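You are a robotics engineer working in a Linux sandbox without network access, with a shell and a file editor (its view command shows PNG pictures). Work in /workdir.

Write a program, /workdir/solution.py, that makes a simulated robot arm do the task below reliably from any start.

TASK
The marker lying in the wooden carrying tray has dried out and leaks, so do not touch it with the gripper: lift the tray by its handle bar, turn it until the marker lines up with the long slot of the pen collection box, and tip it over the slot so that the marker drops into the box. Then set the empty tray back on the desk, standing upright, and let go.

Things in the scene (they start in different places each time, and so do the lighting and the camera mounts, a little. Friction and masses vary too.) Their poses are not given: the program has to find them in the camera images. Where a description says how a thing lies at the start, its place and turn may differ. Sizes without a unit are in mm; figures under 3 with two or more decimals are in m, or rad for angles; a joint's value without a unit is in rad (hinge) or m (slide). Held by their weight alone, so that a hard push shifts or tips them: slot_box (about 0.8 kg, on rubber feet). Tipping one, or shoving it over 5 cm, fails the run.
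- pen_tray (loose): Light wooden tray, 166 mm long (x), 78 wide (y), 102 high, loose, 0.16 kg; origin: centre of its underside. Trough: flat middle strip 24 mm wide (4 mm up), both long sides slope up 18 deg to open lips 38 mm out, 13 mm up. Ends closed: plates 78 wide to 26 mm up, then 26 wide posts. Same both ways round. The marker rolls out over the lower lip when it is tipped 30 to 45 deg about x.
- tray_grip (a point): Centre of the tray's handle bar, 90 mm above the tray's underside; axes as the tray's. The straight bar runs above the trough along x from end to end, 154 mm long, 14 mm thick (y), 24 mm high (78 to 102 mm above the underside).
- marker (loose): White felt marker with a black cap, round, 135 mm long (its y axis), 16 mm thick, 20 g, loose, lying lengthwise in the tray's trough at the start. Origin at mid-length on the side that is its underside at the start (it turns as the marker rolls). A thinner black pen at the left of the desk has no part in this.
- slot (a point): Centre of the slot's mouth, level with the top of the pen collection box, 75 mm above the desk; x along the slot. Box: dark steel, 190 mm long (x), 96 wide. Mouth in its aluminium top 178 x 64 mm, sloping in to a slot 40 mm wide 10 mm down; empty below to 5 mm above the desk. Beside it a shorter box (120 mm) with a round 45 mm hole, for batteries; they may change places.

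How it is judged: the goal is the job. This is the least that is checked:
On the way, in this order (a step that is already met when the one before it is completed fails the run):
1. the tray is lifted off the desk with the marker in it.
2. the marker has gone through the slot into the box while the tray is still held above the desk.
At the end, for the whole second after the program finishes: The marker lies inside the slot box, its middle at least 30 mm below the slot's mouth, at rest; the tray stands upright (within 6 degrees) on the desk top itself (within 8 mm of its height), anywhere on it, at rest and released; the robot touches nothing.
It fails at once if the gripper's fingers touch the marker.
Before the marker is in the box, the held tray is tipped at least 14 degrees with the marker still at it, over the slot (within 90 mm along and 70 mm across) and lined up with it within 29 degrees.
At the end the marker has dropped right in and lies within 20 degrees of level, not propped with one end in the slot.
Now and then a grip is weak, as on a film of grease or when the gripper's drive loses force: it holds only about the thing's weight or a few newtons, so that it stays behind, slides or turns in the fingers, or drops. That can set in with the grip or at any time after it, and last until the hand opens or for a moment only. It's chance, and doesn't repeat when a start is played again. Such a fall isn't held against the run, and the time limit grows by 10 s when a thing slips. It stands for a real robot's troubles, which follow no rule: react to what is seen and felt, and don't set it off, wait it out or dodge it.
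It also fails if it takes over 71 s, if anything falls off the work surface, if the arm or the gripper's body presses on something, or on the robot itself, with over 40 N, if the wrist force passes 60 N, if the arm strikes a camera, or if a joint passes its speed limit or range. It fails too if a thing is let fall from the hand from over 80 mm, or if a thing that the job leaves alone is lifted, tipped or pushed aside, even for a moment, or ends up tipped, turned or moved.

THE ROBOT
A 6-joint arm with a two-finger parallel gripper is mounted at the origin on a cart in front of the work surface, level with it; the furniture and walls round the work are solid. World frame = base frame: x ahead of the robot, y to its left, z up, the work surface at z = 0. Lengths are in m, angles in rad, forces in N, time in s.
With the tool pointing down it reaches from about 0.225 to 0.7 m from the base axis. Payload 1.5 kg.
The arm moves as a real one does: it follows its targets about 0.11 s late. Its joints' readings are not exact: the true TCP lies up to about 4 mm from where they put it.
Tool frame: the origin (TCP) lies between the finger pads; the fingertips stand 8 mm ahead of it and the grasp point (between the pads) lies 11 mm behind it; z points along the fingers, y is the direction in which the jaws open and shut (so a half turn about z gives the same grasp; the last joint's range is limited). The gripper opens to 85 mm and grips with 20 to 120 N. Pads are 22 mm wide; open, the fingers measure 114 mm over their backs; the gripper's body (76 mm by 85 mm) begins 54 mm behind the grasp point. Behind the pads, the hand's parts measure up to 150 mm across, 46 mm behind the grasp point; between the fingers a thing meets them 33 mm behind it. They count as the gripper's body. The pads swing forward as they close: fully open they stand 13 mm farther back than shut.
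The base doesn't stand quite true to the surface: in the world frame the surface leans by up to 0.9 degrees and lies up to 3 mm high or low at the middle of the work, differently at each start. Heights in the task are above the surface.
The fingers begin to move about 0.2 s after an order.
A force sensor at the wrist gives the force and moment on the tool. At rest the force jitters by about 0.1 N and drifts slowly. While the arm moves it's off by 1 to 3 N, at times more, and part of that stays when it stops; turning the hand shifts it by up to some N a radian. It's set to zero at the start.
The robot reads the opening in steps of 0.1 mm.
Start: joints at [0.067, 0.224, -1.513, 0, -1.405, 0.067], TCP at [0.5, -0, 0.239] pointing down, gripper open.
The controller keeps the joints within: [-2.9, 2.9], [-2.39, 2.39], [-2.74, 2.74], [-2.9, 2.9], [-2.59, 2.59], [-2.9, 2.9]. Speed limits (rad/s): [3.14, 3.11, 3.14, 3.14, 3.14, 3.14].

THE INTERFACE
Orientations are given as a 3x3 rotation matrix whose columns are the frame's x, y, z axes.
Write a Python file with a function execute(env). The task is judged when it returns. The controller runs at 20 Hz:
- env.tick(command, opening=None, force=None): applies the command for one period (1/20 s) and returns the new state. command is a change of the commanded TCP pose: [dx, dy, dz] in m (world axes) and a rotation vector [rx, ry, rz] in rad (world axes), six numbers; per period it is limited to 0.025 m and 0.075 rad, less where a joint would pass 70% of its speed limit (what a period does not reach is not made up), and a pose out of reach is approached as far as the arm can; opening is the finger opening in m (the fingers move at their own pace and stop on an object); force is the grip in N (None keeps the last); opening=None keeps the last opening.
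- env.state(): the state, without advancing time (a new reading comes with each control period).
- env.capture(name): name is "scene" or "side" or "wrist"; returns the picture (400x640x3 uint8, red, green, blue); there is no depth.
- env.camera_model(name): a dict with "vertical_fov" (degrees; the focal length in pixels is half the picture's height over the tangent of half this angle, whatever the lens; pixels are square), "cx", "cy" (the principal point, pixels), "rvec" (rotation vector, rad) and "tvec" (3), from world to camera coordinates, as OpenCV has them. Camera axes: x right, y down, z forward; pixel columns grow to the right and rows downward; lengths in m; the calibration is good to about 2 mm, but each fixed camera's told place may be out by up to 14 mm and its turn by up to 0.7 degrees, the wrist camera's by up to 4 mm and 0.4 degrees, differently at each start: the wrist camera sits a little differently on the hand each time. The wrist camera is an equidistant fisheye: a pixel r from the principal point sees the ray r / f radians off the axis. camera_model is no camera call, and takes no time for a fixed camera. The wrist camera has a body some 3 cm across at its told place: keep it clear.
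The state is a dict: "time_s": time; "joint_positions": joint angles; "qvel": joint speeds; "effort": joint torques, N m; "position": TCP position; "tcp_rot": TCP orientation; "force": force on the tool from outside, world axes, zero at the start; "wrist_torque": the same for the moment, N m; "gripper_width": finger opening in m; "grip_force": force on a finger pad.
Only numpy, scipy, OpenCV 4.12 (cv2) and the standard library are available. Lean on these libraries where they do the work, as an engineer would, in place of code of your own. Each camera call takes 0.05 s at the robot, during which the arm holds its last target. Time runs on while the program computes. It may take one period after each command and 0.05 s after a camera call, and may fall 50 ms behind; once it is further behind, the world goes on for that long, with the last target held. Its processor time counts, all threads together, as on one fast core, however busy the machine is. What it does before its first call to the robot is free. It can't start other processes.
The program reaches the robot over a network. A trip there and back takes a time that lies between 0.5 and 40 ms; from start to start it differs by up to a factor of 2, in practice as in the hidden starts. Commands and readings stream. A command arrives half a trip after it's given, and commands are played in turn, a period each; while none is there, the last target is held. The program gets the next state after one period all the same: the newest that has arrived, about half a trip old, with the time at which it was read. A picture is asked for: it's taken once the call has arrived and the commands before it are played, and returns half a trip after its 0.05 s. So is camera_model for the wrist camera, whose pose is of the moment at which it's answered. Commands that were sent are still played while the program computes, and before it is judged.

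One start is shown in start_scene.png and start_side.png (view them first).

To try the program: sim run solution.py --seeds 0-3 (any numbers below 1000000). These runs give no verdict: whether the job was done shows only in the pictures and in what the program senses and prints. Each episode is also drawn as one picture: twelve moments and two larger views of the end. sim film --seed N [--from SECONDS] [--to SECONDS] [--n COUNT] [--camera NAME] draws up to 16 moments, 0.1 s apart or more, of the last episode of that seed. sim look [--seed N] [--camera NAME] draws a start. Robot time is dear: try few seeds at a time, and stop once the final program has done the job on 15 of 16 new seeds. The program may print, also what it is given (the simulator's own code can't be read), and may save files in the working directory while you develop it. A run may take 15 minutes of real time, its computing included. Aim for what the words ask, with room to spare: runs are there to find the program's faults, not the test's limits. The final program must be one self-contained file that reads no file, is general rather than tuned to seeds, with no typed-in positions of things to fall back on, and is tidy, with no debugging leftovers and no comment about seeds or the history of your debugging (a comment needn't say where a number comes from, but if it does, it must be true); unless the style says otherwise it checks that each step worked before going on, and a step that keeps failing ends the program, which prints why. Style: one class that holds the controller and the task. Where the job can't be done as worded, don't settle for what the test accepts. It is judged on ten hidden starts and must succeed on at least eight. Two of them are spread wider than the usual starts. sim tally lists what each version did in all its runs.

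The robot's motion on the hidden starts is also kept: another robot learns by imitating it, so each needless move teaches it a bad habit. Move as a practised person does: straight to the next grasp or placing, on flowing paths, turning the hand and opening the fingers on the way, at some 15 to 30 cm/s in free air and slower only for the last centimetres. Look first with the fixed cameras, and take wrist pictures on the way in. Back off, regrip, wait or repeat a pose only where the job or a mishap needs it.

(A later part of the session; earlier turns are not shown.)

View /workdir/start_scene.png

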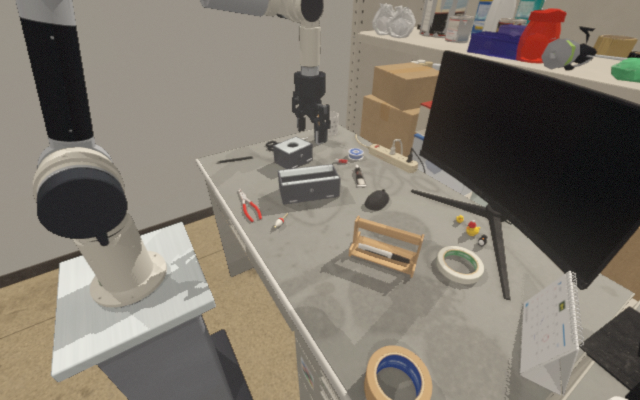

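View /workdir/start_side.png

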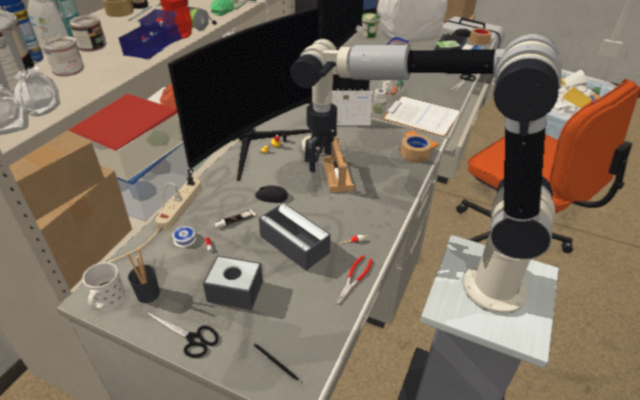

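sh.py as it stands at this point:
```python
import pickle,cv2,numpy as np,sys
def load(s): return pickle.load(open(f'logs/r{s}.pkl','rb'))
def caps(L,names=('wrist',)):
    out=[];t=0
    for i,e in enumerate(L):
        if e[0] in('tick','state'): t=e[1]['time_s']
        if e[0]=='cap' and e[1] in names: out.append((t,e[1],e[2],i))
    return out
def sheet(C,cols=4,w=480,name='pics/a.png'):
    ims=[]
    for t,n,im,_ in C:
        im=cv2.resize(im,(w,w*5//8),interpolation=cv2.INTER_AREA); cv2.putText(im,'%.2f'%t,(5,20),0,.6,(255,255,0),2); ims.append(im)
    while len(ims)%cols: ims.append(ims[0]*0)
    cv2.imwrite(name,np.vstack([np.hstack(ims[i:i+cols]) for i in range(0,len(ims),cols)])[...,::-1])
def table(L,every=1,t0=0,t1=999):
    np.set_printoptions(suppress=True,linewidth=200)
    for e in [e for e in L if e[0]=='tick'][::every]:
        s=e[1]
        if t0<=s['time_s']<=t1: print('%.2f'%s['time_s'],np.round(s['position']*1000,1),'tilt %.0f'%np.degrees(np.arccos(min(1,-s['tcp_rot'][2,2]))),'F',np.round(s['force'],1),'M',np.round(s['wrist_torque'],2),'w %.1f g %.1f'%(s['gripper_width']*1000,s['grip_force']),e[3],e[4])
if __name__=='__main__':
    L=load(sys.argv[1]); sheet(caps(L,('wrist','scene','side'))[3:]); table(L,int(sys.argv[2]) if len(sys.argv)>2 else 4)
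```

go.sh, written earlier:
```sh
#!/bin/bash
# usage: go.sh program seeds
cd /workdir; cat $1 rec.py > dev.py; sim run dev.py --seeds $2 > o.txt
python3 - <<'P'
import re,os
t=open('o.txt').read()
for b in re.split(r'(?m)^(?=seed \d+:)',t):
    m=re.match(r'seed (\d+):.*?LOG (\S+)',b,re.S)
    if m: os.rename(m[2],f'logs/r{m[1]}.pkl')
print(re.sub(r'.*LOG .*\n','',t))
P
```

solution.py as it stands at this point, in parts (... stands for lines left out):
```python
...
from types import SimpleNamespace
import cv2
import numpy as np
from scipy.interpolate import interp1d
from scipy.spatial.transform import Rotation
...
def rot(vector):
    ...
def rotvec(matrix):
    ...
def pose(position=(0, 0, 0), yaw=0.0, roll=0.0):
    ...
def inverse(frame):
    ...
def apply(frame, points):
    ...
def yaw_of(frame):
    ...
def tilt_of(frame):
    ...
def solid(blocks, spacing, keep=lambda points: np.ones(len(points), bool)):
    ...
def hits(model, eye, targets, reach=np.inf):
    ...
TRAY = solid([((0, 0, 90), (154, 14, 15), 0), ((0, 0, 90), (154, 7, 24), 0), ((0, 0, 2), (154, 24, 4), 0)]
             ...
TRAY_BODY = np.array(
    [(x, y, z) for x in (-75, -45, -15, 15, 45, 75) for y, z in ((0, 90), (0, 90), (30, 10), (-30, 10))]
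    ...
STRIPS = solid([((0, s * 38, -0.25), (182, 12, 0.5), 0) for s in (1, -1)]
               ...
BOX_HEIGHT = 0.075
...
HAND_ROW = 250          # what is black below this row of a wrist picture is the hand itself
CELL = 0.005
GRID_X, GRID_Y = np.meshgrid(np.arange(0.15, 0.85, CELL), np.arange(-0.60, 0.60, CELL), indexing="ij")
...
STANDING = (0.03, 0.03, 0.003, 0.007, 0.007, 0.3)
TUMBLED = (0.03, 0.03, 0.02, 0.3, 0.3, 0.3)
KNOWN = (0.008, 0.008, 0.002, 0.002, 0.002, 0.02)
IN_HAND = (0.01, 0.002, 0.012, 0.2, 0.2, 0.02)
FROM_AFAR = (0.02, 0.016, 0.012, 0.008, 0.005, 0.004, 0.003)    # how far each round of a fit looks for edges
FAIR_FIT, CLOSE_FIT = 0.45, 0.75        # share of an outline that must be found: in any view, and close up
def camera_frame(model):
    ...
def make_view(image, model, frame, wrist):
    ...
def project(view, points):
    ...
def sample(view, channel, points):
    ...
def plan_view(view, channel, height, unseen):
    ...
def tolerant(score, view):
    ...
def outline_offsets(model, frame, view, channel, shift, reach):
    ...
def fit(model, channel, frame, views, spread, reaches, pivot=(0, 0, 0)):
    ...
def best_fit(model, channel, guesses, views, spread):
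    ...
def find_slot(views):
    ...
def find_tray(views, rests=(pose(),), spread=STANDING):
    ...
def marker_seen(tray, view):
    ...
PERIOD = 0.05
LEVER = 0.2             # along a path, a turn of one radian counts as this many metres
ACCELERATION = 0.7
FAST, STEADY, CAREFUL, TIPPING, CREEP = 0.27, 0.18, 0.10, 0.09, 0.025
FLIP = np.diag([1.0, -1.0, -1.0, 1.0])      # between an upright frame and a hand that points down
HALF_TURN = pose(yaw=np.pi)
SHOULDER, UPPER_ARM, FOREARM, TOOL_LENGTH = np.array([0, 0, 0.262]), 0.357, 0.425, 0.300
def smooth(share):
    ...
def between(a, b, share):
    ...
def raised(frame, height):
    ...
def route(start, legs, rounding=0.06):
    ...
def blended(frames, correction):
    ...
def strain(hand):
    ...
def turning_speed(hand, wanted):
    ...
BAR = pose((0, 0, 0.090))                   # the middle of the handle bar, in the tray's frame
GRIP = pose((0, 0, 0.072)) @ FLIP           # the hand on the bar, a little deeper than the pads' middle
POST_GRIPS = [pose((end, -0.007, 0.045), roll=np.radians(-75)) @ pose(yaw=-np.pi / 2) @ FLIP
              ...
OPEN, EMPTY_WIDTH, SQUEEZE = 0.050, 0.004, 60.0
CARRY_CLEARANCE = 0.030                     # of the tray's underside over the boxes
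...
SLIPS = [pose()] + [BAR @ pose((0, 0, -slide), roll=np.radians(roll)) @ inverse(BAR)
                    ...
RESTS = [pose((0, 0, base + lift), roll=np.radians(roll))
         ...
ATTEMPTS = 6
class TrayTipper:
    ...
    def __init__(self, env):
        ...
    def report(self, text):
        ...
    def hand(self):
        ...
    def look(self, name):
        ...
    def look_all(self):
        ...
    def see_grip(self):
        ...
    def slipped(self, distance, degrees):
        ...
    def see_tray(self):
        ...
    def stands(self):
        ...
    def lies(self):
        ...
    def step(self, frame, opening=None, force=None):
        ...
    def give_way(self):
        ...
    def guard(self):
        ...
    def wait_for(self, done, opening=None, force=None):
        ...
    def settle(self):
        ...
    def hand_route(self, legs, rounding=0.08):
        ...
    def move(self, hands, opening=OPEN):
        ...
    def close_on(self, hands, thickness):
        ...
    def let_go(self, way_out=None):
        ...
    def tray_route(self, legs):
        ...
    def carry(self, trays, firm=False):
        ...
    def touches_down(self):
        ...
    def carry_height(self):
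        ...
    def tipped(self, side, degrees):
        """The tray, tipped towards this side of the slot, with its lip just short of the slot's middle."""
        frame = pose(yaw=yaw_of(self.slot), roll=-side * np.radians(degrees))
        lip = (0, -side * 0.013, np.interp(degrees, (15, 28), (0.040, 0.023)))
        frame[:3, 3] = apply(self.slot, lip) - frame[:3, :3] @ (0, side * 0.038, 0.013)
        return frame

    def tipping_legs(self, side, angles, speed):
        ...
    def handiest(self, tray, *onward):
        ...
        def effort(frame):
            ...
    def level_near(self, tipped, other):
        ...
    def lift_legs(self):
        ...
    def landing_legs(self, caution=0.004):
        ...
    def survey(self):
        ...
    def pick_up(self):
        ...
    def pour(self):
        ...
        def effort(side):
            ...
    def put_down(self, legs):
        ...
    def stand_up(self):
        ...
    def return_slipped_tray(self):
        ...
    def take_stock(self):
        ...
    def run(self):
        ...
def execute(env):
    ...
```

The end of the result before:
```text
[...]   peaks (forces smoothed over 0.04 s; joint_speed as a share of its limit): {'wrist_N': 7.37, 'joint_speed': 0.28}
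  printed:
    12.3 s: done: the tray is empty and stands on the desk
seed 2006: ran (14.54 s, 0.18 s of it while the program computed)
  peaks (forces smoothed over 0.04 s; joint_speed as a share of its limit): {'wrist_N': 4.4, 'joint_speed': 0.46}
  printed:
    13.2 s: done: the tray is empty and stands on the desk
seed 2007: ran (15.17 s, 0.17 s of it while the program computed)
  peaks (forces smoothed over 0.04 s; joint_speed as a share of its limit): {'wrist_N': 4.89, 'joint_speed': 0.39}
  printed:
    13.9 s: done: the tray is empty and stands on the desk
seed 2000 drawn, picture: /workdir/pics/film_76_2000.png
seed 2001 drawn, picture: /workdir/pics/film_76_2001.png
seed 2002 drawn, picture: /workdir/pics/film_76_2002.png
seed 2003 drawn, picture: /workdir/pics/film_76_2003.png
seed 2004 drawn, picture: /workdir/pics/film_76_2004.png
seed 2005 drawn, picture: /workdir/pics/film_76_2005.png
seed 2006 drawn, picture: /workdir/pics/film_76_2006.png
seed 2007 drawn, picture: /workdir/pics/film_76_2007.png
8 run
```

```bash
cd /workdir; sim run solution.py --seeds 2008-2015 | grep -v drawn; python3 - <<'E'
import cv2,glob,numpy as np
for k in(0,1):
    ims=[]
    for s in range(2000+8*k,2008+8*k):
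        im=cv2.imread(glob.glob(f'pics/film_*_{s}.png')[0])[675:,600:]
        im=cv2.resize(im[140:420,30:380],None,fx=1.8,fy=1.8,interpolation=cv2.INTER_CUBIC);cv2.putText(im,str(s),(5,25),0,.9,(0,255,255),2);ims.append(im)
    ims.append(ims[0]*0)
    cv2.imwrite(f'pics/{"ab"[k]}.png',np.vstack([np.hstack(ims[i:i+3]) for i in(0,3,6)]))
E
```

View /workdir/pics/a.png

View /workdir/pics/b.png

```text
seed 2008: ran (13.34 s, 0.18 s of it while the program computed)
  peaks (forces smoothed over 0.04 s; joint_speed as a share of its limit): {'wrist_N': 3.36, 'joint_speed': 0.52}
  printed:
    12.0 s: done: the tray is empty and stands on the desk
seed 2009: ran (11.04 s, 0.18 s of it while the program computed)
  peaks (forces smoothed over 0.04 s; joint_speed as a share of its limit): {'wrist_N': 6.9, 'joint_speed': 0.35}
  printed:
    9.7 s: done: the tray is empty and stands on the desk
seed 2010: ran (12.27 s, 0.19 s of it while the program computed)
  peaks (forces smoothed over 0.04 s; joint_speed as a share of its limit): {'wrist_N': 4.17, 'joint_speed': 0.46}
  printed:
    11.0 s: done: the tray is empty and stands on the desk
seed 2011: ran (13.42 s, 0.19 s of it while the program computed)
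  peaks (forces smoothed over 0.04 s; joint_speed as a share of its limit): {'wrist_N': 9.54, 'joint_speed': 0.34}
  printed:
    12.1 s: done: the tray is empty and stands on the desk
seed 2012: ran (13.5 s, 0.17 s of it while the program computed)
  peaks (forces smoothed over 0.04 s; joint_speed as a share of its limit): {'wrist_N': 7.12, 'joint_speed': 0.28}
  printed:
    12.2 s: done: the tray is empty and stands on the desk
seed 2013: ran (12.3 s, 0.18 s of it while the program computed)
  peaks (forces smoothed over 0.04 s; joint_speed as a share of its limit): {'wrist_N': 7.34, 'joint_speed': 0.26}
  printed:
    11.0 s: done: the tray is empty and stands on the desk
seed 2014: ran (13.17 s, 0.17 s of it while the program computed)
  peaks (forces smoothed over 0.04 s; joint_speed as a share of its limit): {'wrist_N': 6.83, 'joint_speed': 0.31}
  printed:
    11.9 s: done: the tray is empty and stands on the desk
seed 2015: ran (14.36 s, 0.23 s of it while the program computed)
  peaks (forces smoothed over 0.04 s; joint_speed as a share of its limit): {'wrist_N': 5.82, 'joint_speed': 0.29}
  printed:
    13.1 s: done: the tray is empty and stands on the desk
8 run
```

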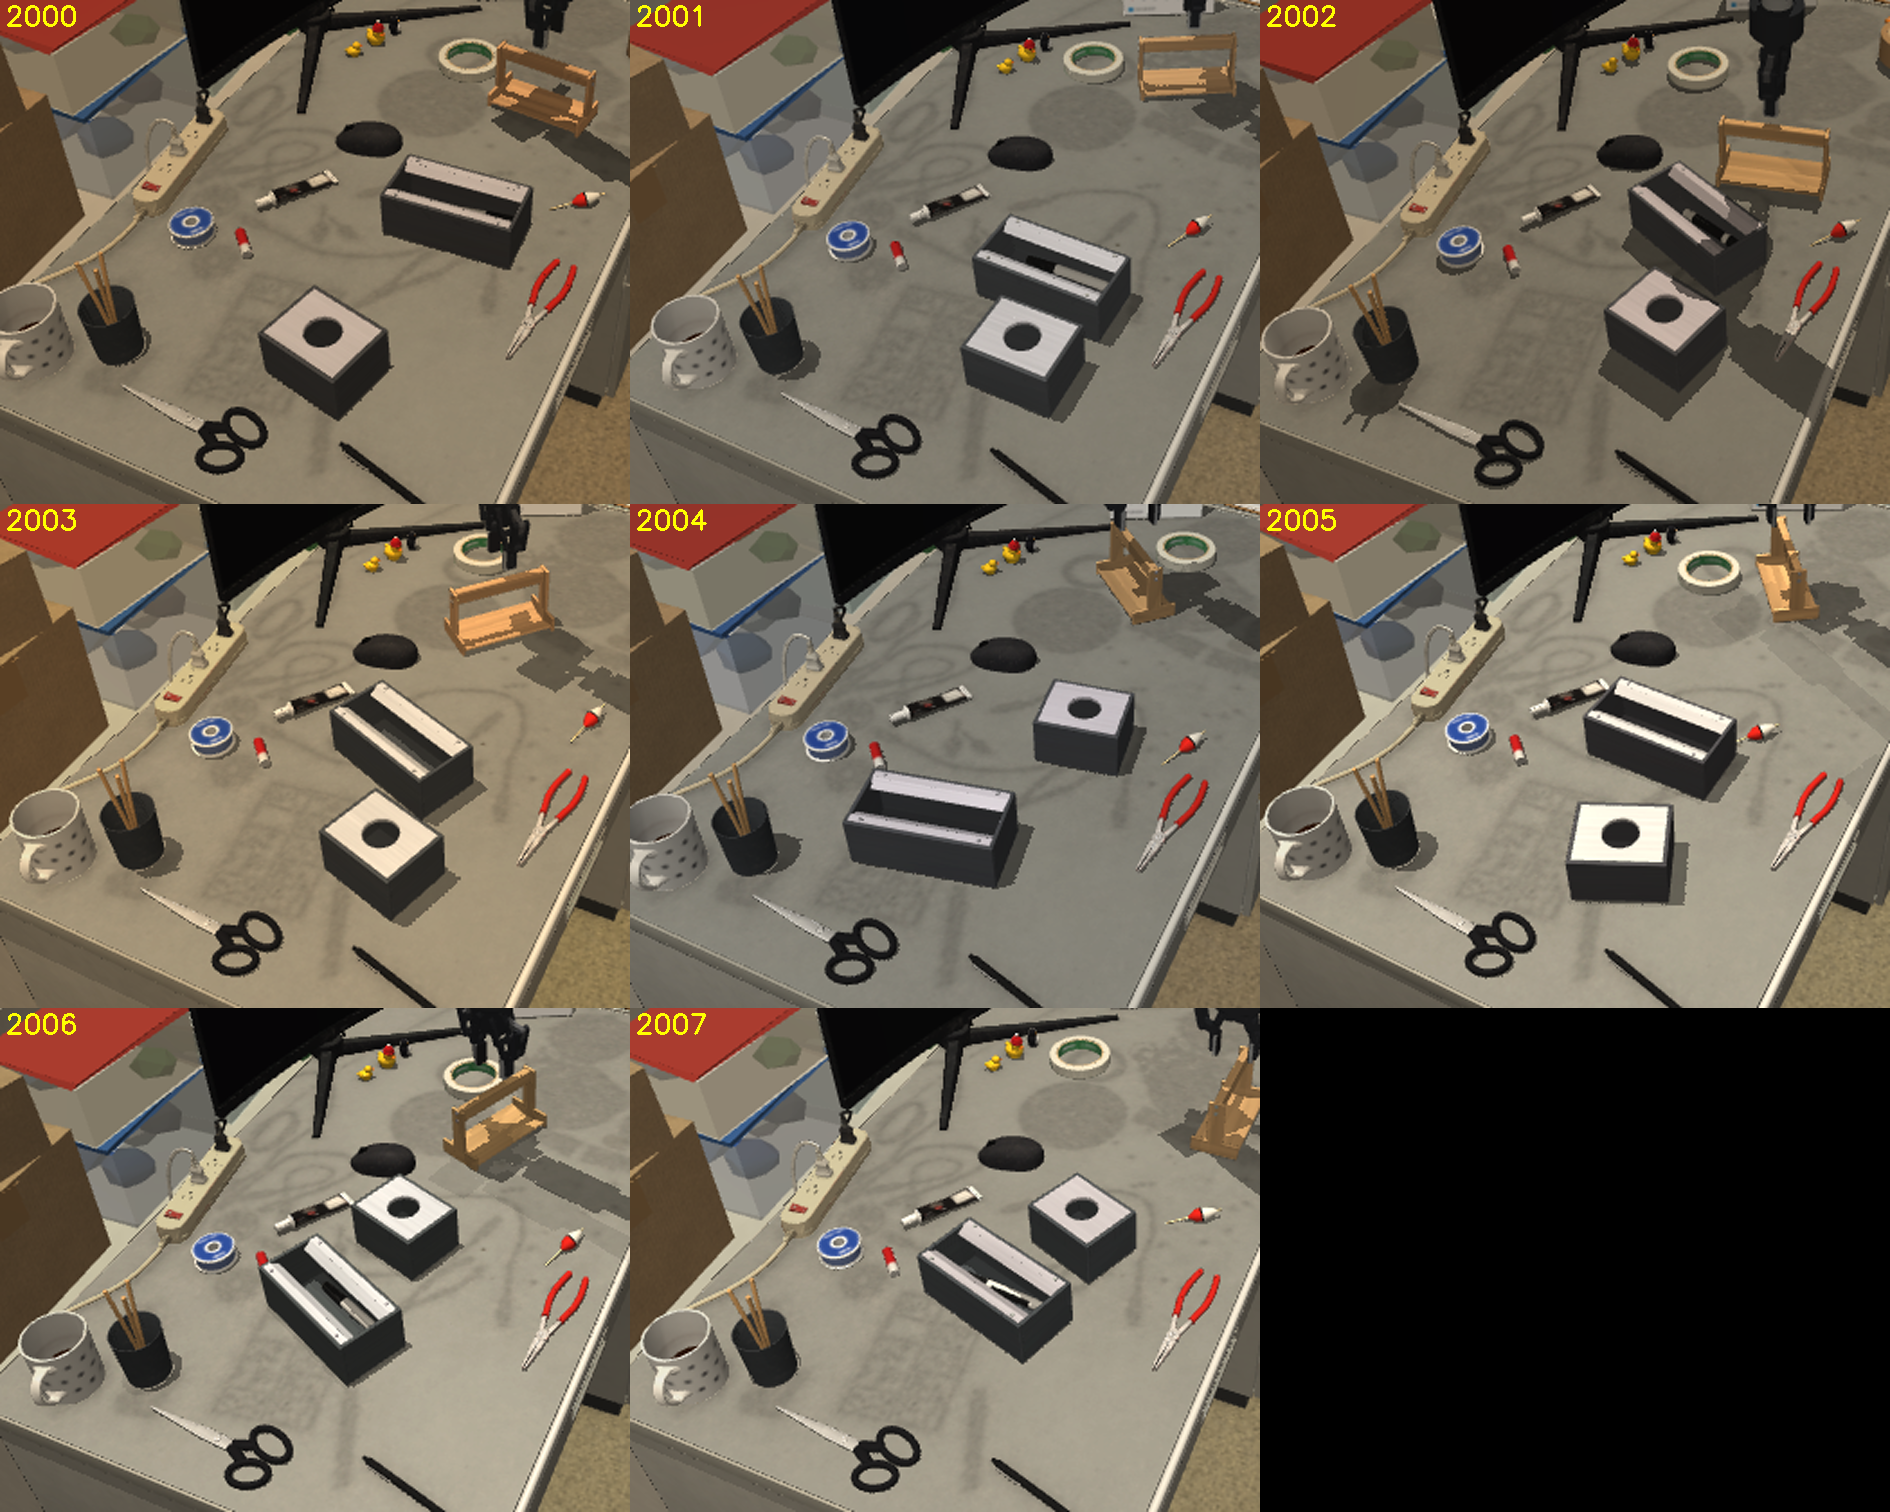

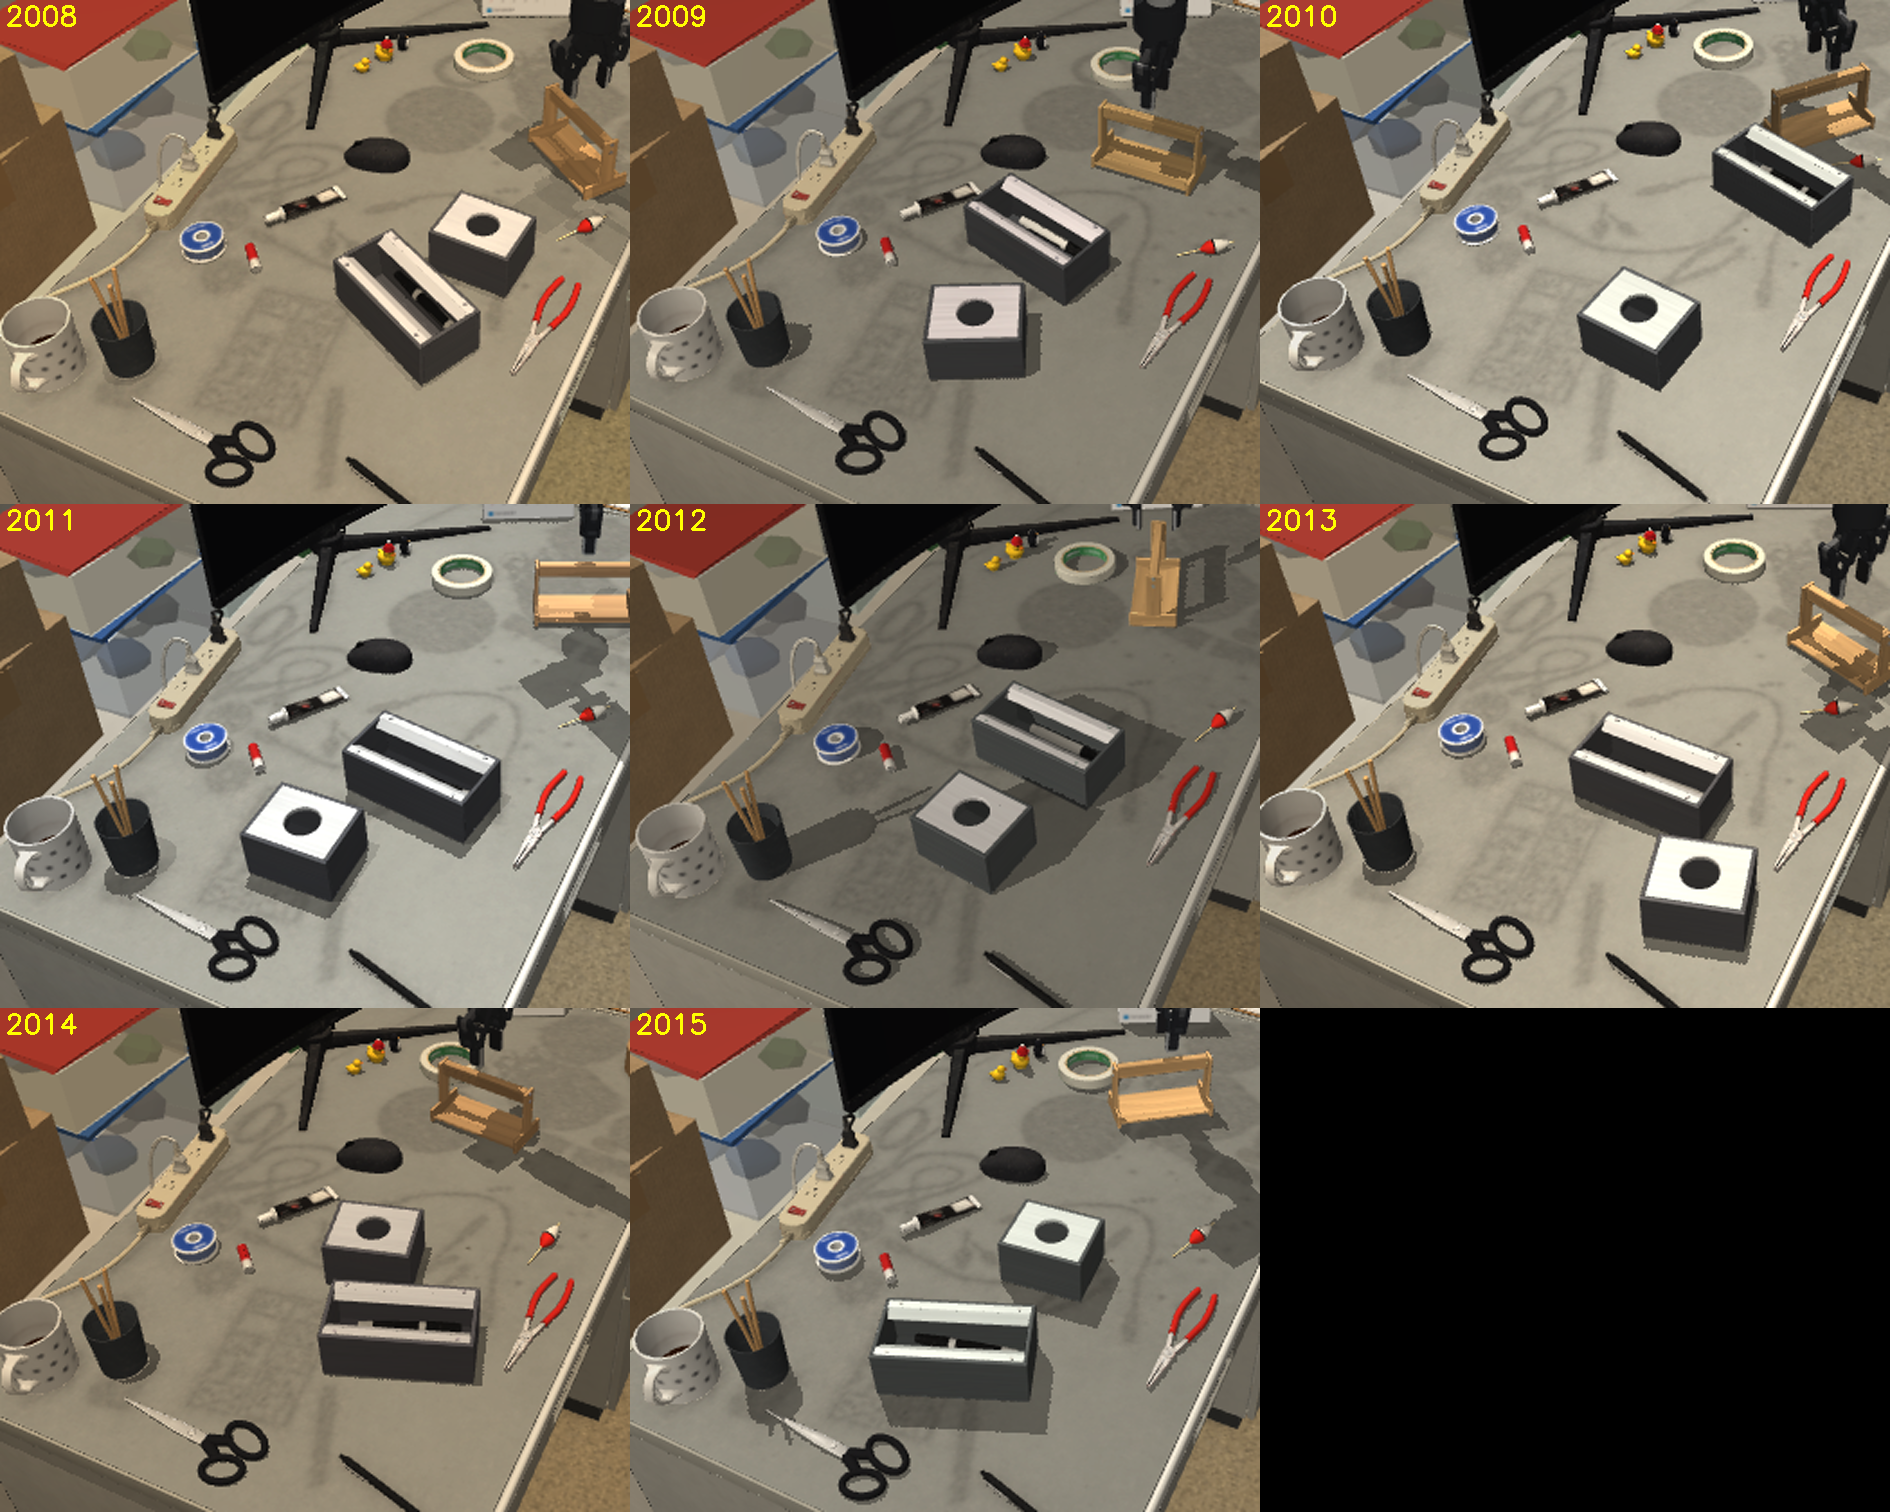

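```bash
cd /workdir; python3 - <<'E'
import subprocess,cv2,numpy as np
rows=[]
for s,t in((2000,5.9),(2003,6.8),(2004,8.0),(2005,7.0),(2011,6.8),(2013,6.2)):
    o=subprocess.run(f'sim film --seed {s} --from {t} --to {t+2.1} --n 8 --camera wrist',shell=True,capture_output=True,text=True).stdout
    im=cv2.imread(o.split()[-1]);h,w=im.shape[0]//2,im.shape[1]//4
    r=np.hstack([cv2.resize(im[j*h+int(.27*h):j*h+int(.68*h),i*w+int(.28*w):i*w+int(.76*w)],(240,160),interpolation=cv2.INTER_CUBIC) for j in(0,1) for i in range(4)])
    r=(255*(r/255)**.7).astype(np.uint8);cv2.putText(r,str(s),(3,18),0,.6,(0,255,255),2);rows.append(r)
cv2.imwrite('pics/a.png',np.vstack(rows))
E
sim tally | tail -30
```

View /workdir/pics/a.png

```text
version 1, probe.py: 4 runs, on seeds 0-3; peak wrist force 0 N, highest fall 0 mm, largest shift of a thing to be left alone 0 mm
version 2, probe.py: 24 runs, on seeds 4-27; peak wrist force 0 N, highest fall 0 mm, largest shift of a thing to be left alone 0 mm
version 3, dev.py: 4 runs, on seeds 0-3; peak wrist force 8 N, highest fall 51 mm, largest shift of a thing to be left alone 0 mm
version 4, dev.py: 6 runs, on seeds 4-9; peak wrist force 48 N, highest fall 69 mm, largest shift of a thing to be left alone 0 mm
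version 5, dev.py: 8 runs, on seeds 10-17; peak wrist force 64 N, highest fall 76 mm, largest shift of a thing to be left alone 0 mm
version 6, dev.py: 6 runs, on seeds 18-23; peak wrist force 40 N, highest fall 65 mm, largest shift of a thing to be left alone 0 mm
version 7, dev.py: 6 runs, on seeds 100-105; peak wrist force 7 N, highest fall 65 mm, largest shift of a thing to be left alone 0 mm
version 8, dev.py: 4 runs, on seeds 106-109; peak wrist force 8 N, highest fall 63 mm, largest shift of a thing to be left alone 0 mm
version 9, dev.py: 4 runs, on seeds 24-27; peak wrist force 40 N, highest fall 56 mm, largest shift of a thing to be left alone 8 mm
version 10, dev.py: 1 runs, on seeds 19; peak wrist force 14 N, highest fall 20 mm, largest shift of a thing to be left alone 0 mm
version 11, dev.py: 1 runs, on seeds 25; peak wrist force 13 N, highest fall 44 mm, largest shift of a thing to be left alone 8 mm
version 12, solution.py as it stands: 16 runs, on seeds 2000-2015; peak wrist force 10 N, highest fall 94 mm, largest shift of a thing to be left alone 0 mm
```

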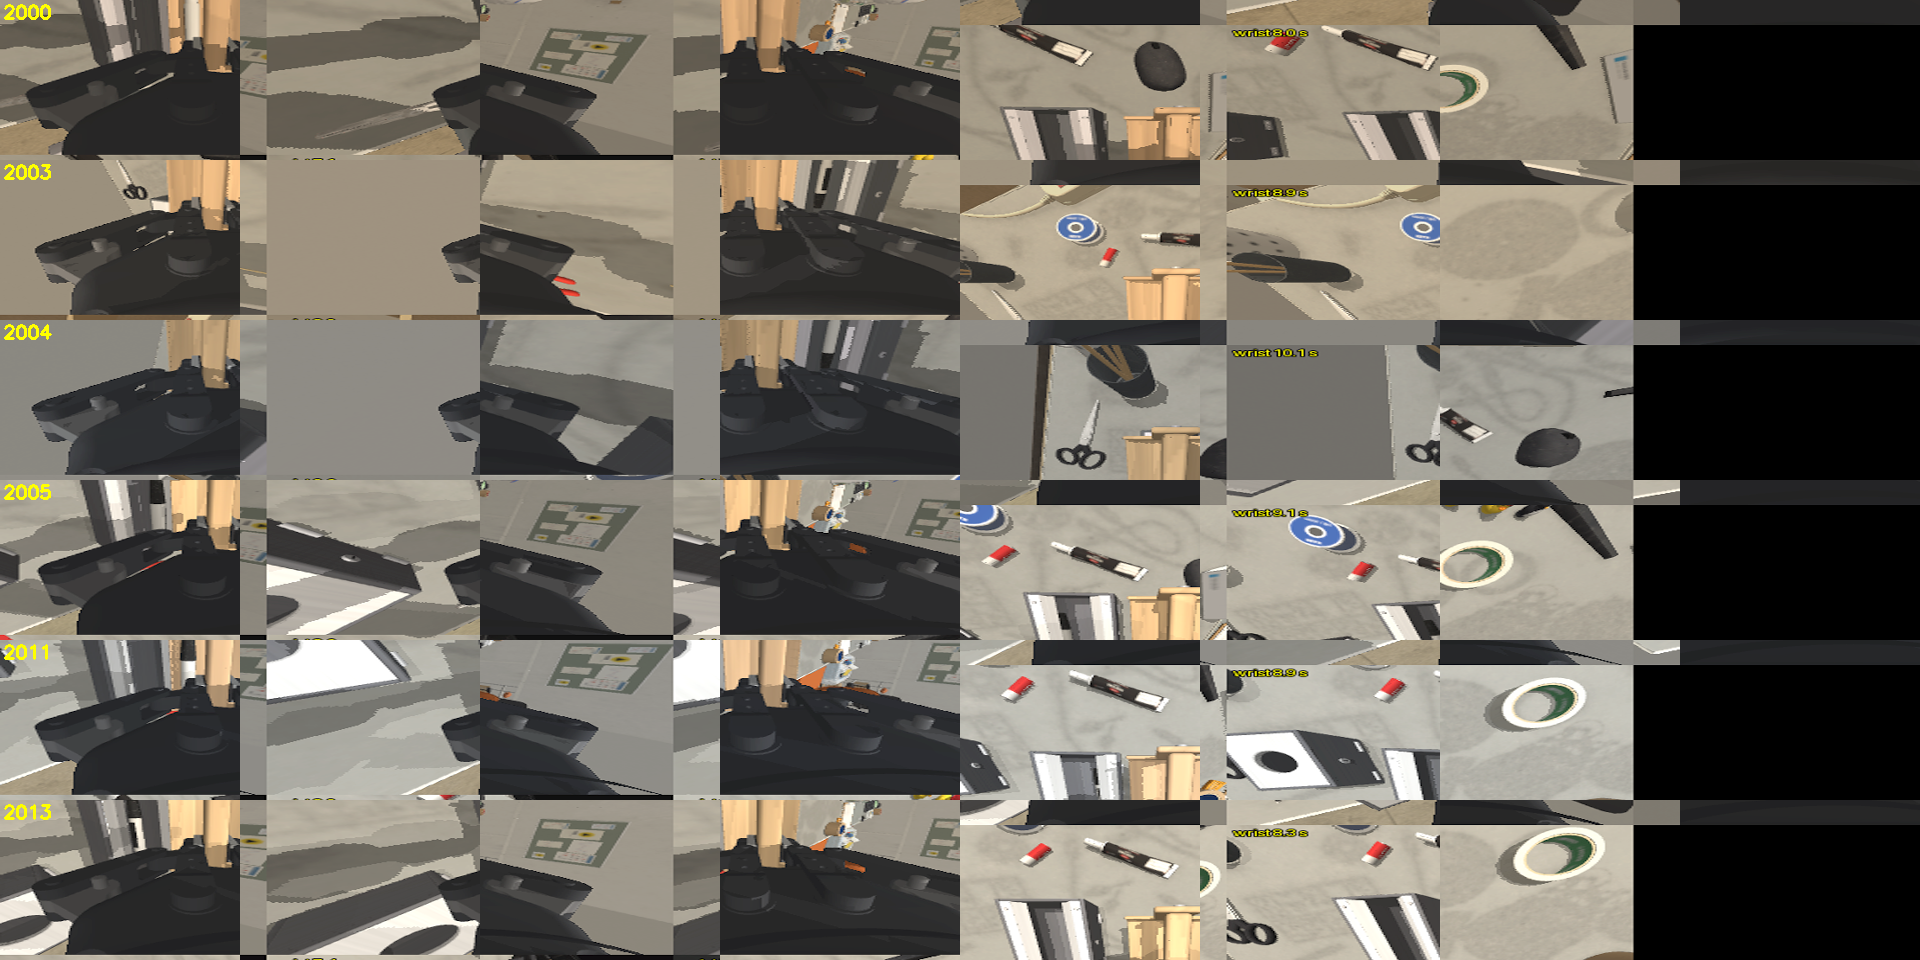

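```bash
cd /workdir; cp solution.py v12.py; python3 - <<'E'
s=open('solution.py').read()
a='''        """The tray, tipped towards this side of the slot, with its lip just short of the slot's middle."""
        frame = pose(yaw=yaw_of(self.slot), roll=-side * np.radians(degrees))
        lip = (0, -side * 0.013, np.interp(degrees, (15, 28), (0.040, 0.023)))
'''
assert a in s
s=s.replace(a,'''        """The tray, tipped towards this side of the slot, with its lip low over the slot's middle.

        From there the marker rolls against the far slope of the mouth, which breaks its fall.
        """
        frame = pose(yaw=yaw_of(self.slot), roll=-side * np.radians(degrees))
        lip = (0, side * np.interp(degrees, (15, 28), (-0.006, 0.0)), np.interp(degrees, (15, 28, 40), (0.036, 0.018, 0.015)))
''')
open('solution.py','w').write(s)
E
for s in 2003 2004 2005 2011 2013; do (cat solution.py; echo "# $s") > one.py; ./go.sh one.py $s | grep -E 'peaks| s: '; done; sim tally | tail -5
python3 - <<'E'
from sh import *
C=[]
for s in(2003,2004,2005,2011,2013):
    c=caps(load(s));C+=c[-4:-2]
sheet(C,4)
E
```

View /workdir/pics/a.png

```text
  peaks (forces smoothed over 0.04 s; joint_speed as a share of its limit): {'wrist_N': 4.22, 'joint_speed': 0.39}
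    12.2 s: done: the tray is empty and stands on the desk
  peaks (forces smoothed over 0.04 s; joint_speed as a share of its limit): {'wrist_N': 3.96, 'joint_speed': 0.3}
    14.2 s: done: the tray is empty and stands on the desk
  peaks (forces smoothed over 0.04 s; joint_speed as a share of its limit): {'wrist_N': 7.37, 'joint_speed': 0.28}
    12.3 s: done: the tray is empty and stands on the desk
  peaks (forces smoothed over 0.04 s; joint_speed as a share of its limit): {'wrist_N': 9.57, 'joint_speed': 0.33}
    12.2 s: done: the tray is empty and stands on the desk
  peaks (forces smoothed over 0.04 s; joint_speed as a share of its limit): {'wrist_N': 7.35, 'joint_speed': 0.26}
    11.0 s: done: the tray is empty and stands on the desk
version 14, dev.py: 1 runs, on seeds 2004; peak wrist force 4 N, highest fall 22 mm, largest shift of a thing to be left alone 0 mm
version 15, dev.py: 1 runs, on seeds 2005; peak wrist force 7 N, highest fall 32 mm, largest shift of a thing to be left alone 0 mm
version 16, dev.py: 1 runs, on seeds 2011; peak wrist force 10 N, highest fall 43 mm, largest shift of a thing to be left alone 0 mm
version 17, dev.py: 1 runs, on seeds 2013; peak wrist force 7 N, highest fall 45 mm, largest shift of a thing to be left alone 0 mm
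The program as it stands hasn't run.
```

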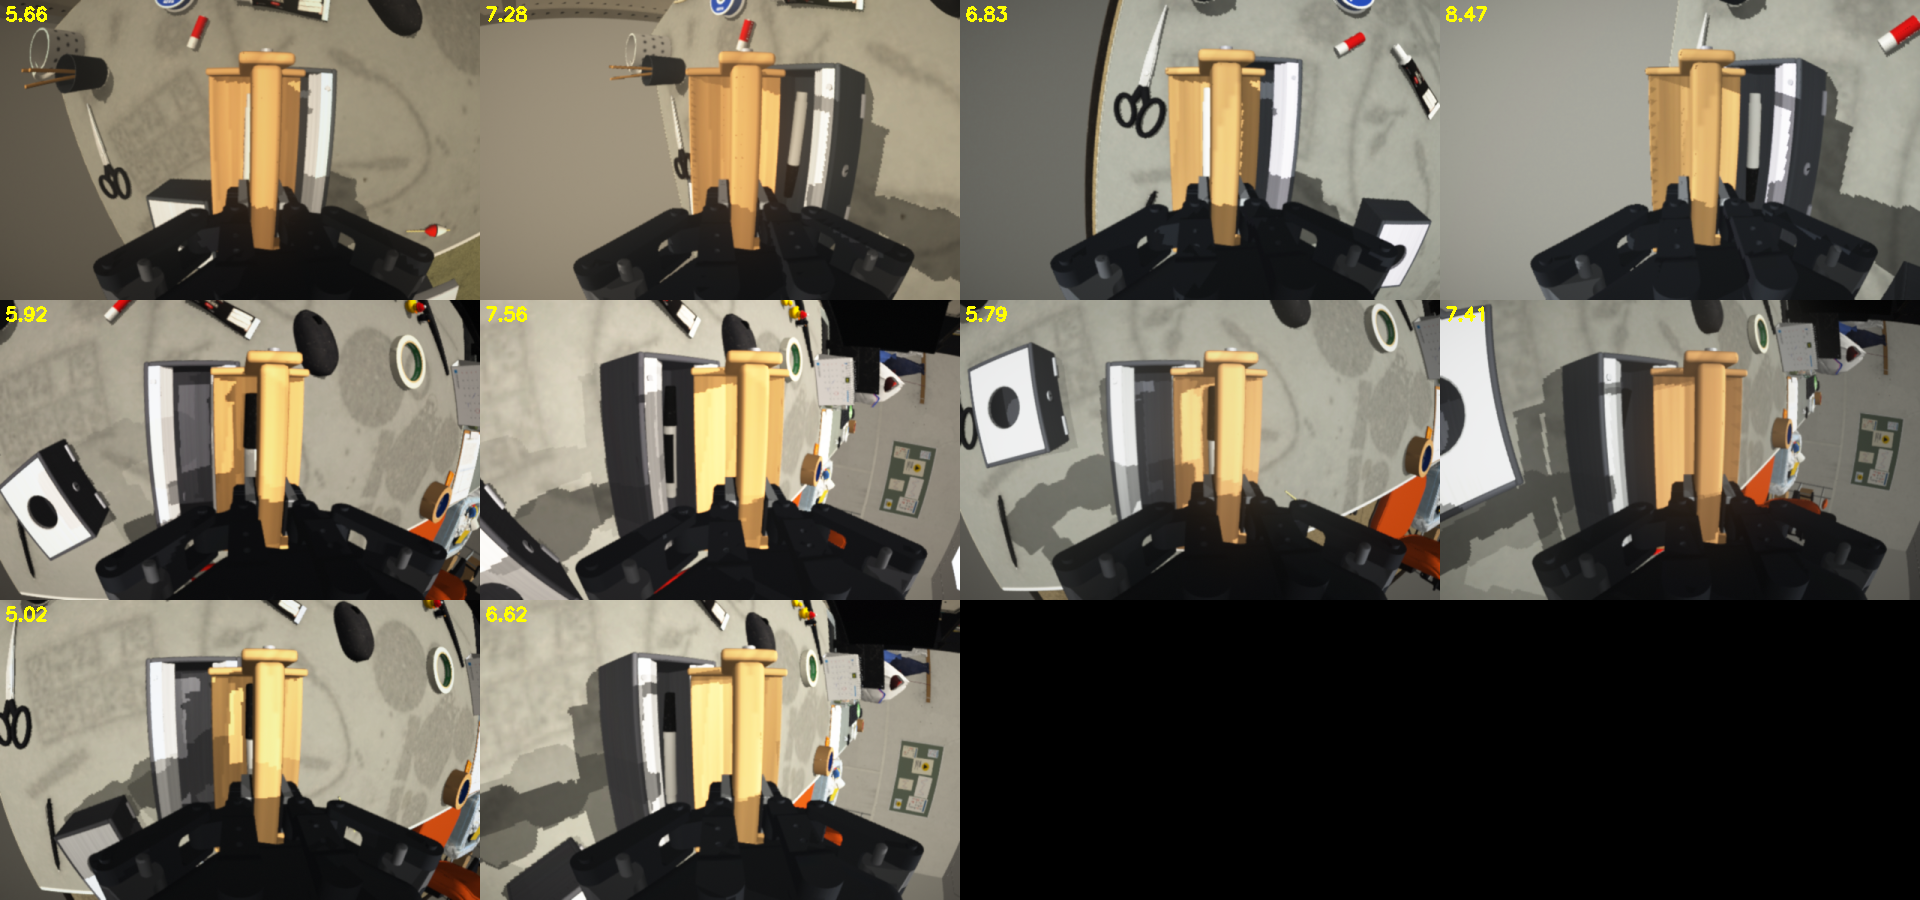

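```bash
cd /workdir; python3 - <<'E'
s=open('solution.py').read()
a='''        lip = (0, side * np.interp(degrees, (15, 28), (-0.006, 0.0)), np.interp(degrees, (15, 28, 40), (0.036, 0.018, 0.015)))
'''
s=s.replace(a,'''        lip = (0, side * np.interp(degrees, (15, 28), (-0.006, 0.0)),
               np.interp(degrees, (15, 28, 40), (0.036, 0.018, 0.015)))
''')
open('solution.py','w').write(s)
E
awk 'length>120' solution.py; sim run solution.py --seeds 3000-3007 | grep -v -E 'drawn|printed'; sim tally | tail -1
```

```text
seed 3000: ran (11.94 s, 0.23 s of it while the program computed)
  peaks (forces smoothed over 0.04 s; joint_speed as a share of its limit): {'wrist_N': 8.62, 'joint_speed': 0.37}
    10.6 s: done: the tray is empty and stands on the desk
seed 3001: ran (13.06 s, 0.23 s of it while the program computed)
  peaks (forces smoothed over 0.04 s; joint_speed as a share of its limit): {'wrist_N': 10.23, 'joint_speed': 0.29}
    11.8 s: done: the tray is empty and stands on the desk
seed 3002: ran (13.87 s, 0.17 s of it while the program computed)
  peaks (forces smoothed over 0.04 s; joint_speed as a share of its limit): {'wrist_N': 6.03, 'joint_speed': 0.44}
    12.6 s: done: the tray is empty and stands on the desk
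seed 3003: ran (12.82 s, 0.17 s of it while the program computed)
  peaks (forces smoothed over 0.04 s; joint_speed as a share of its limit): {'wrist_N': 5.52, 'joint_speed': 0.31}
    11.5 s: done: the tray is empty and stands on the desk
seed 3004: ran (12.12 s, 0.18 s of it while the program computed)
  peaks (forces smoothed over 0.04 s; joint_speed as a share of its limit): {'wrist_N': 5.07, 'joint_speed': 0.47}
    10.8 s: done: the tray is empty and stands on the desk
seed 3005: ran (14.38 s, 0.17 s of it while the program computed)
  peaks (forces smoothed over 0.04 s; joint_speed as a share of its limit): {'wrist_N': 3.07, 'joint_speed': 0.26}
    13.1 s: done: the tray is empty and stands on the desk
seed 3006: ran (14.71 s, 0.17 s of it while the program computed)
  peaks (forces smoothed over 0.04 s; joint_speed as a share of its limit): {'wrist_N': 5.39, 'joint_speed': 0.4}
    13.4 s: done: the tray is empty and stands on the desk
seed 3007: ran (13.68 s, 0.17 s of it while the program computed)
  peaks (forces smoothed over 0.04 s; joint_speed as a share of its limit): {'wrist_N': 3.97, 'joint_speed': 0.24}
    12.4 s: done: the tray is empty and stands on the desk
8 run
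version 18, solution.py as it stands: 8 runs, on seeds 3000-3007; peak wrist force 10 N, highest fall 45 mm, largest shift of a thing to be left alone 0 mm
```

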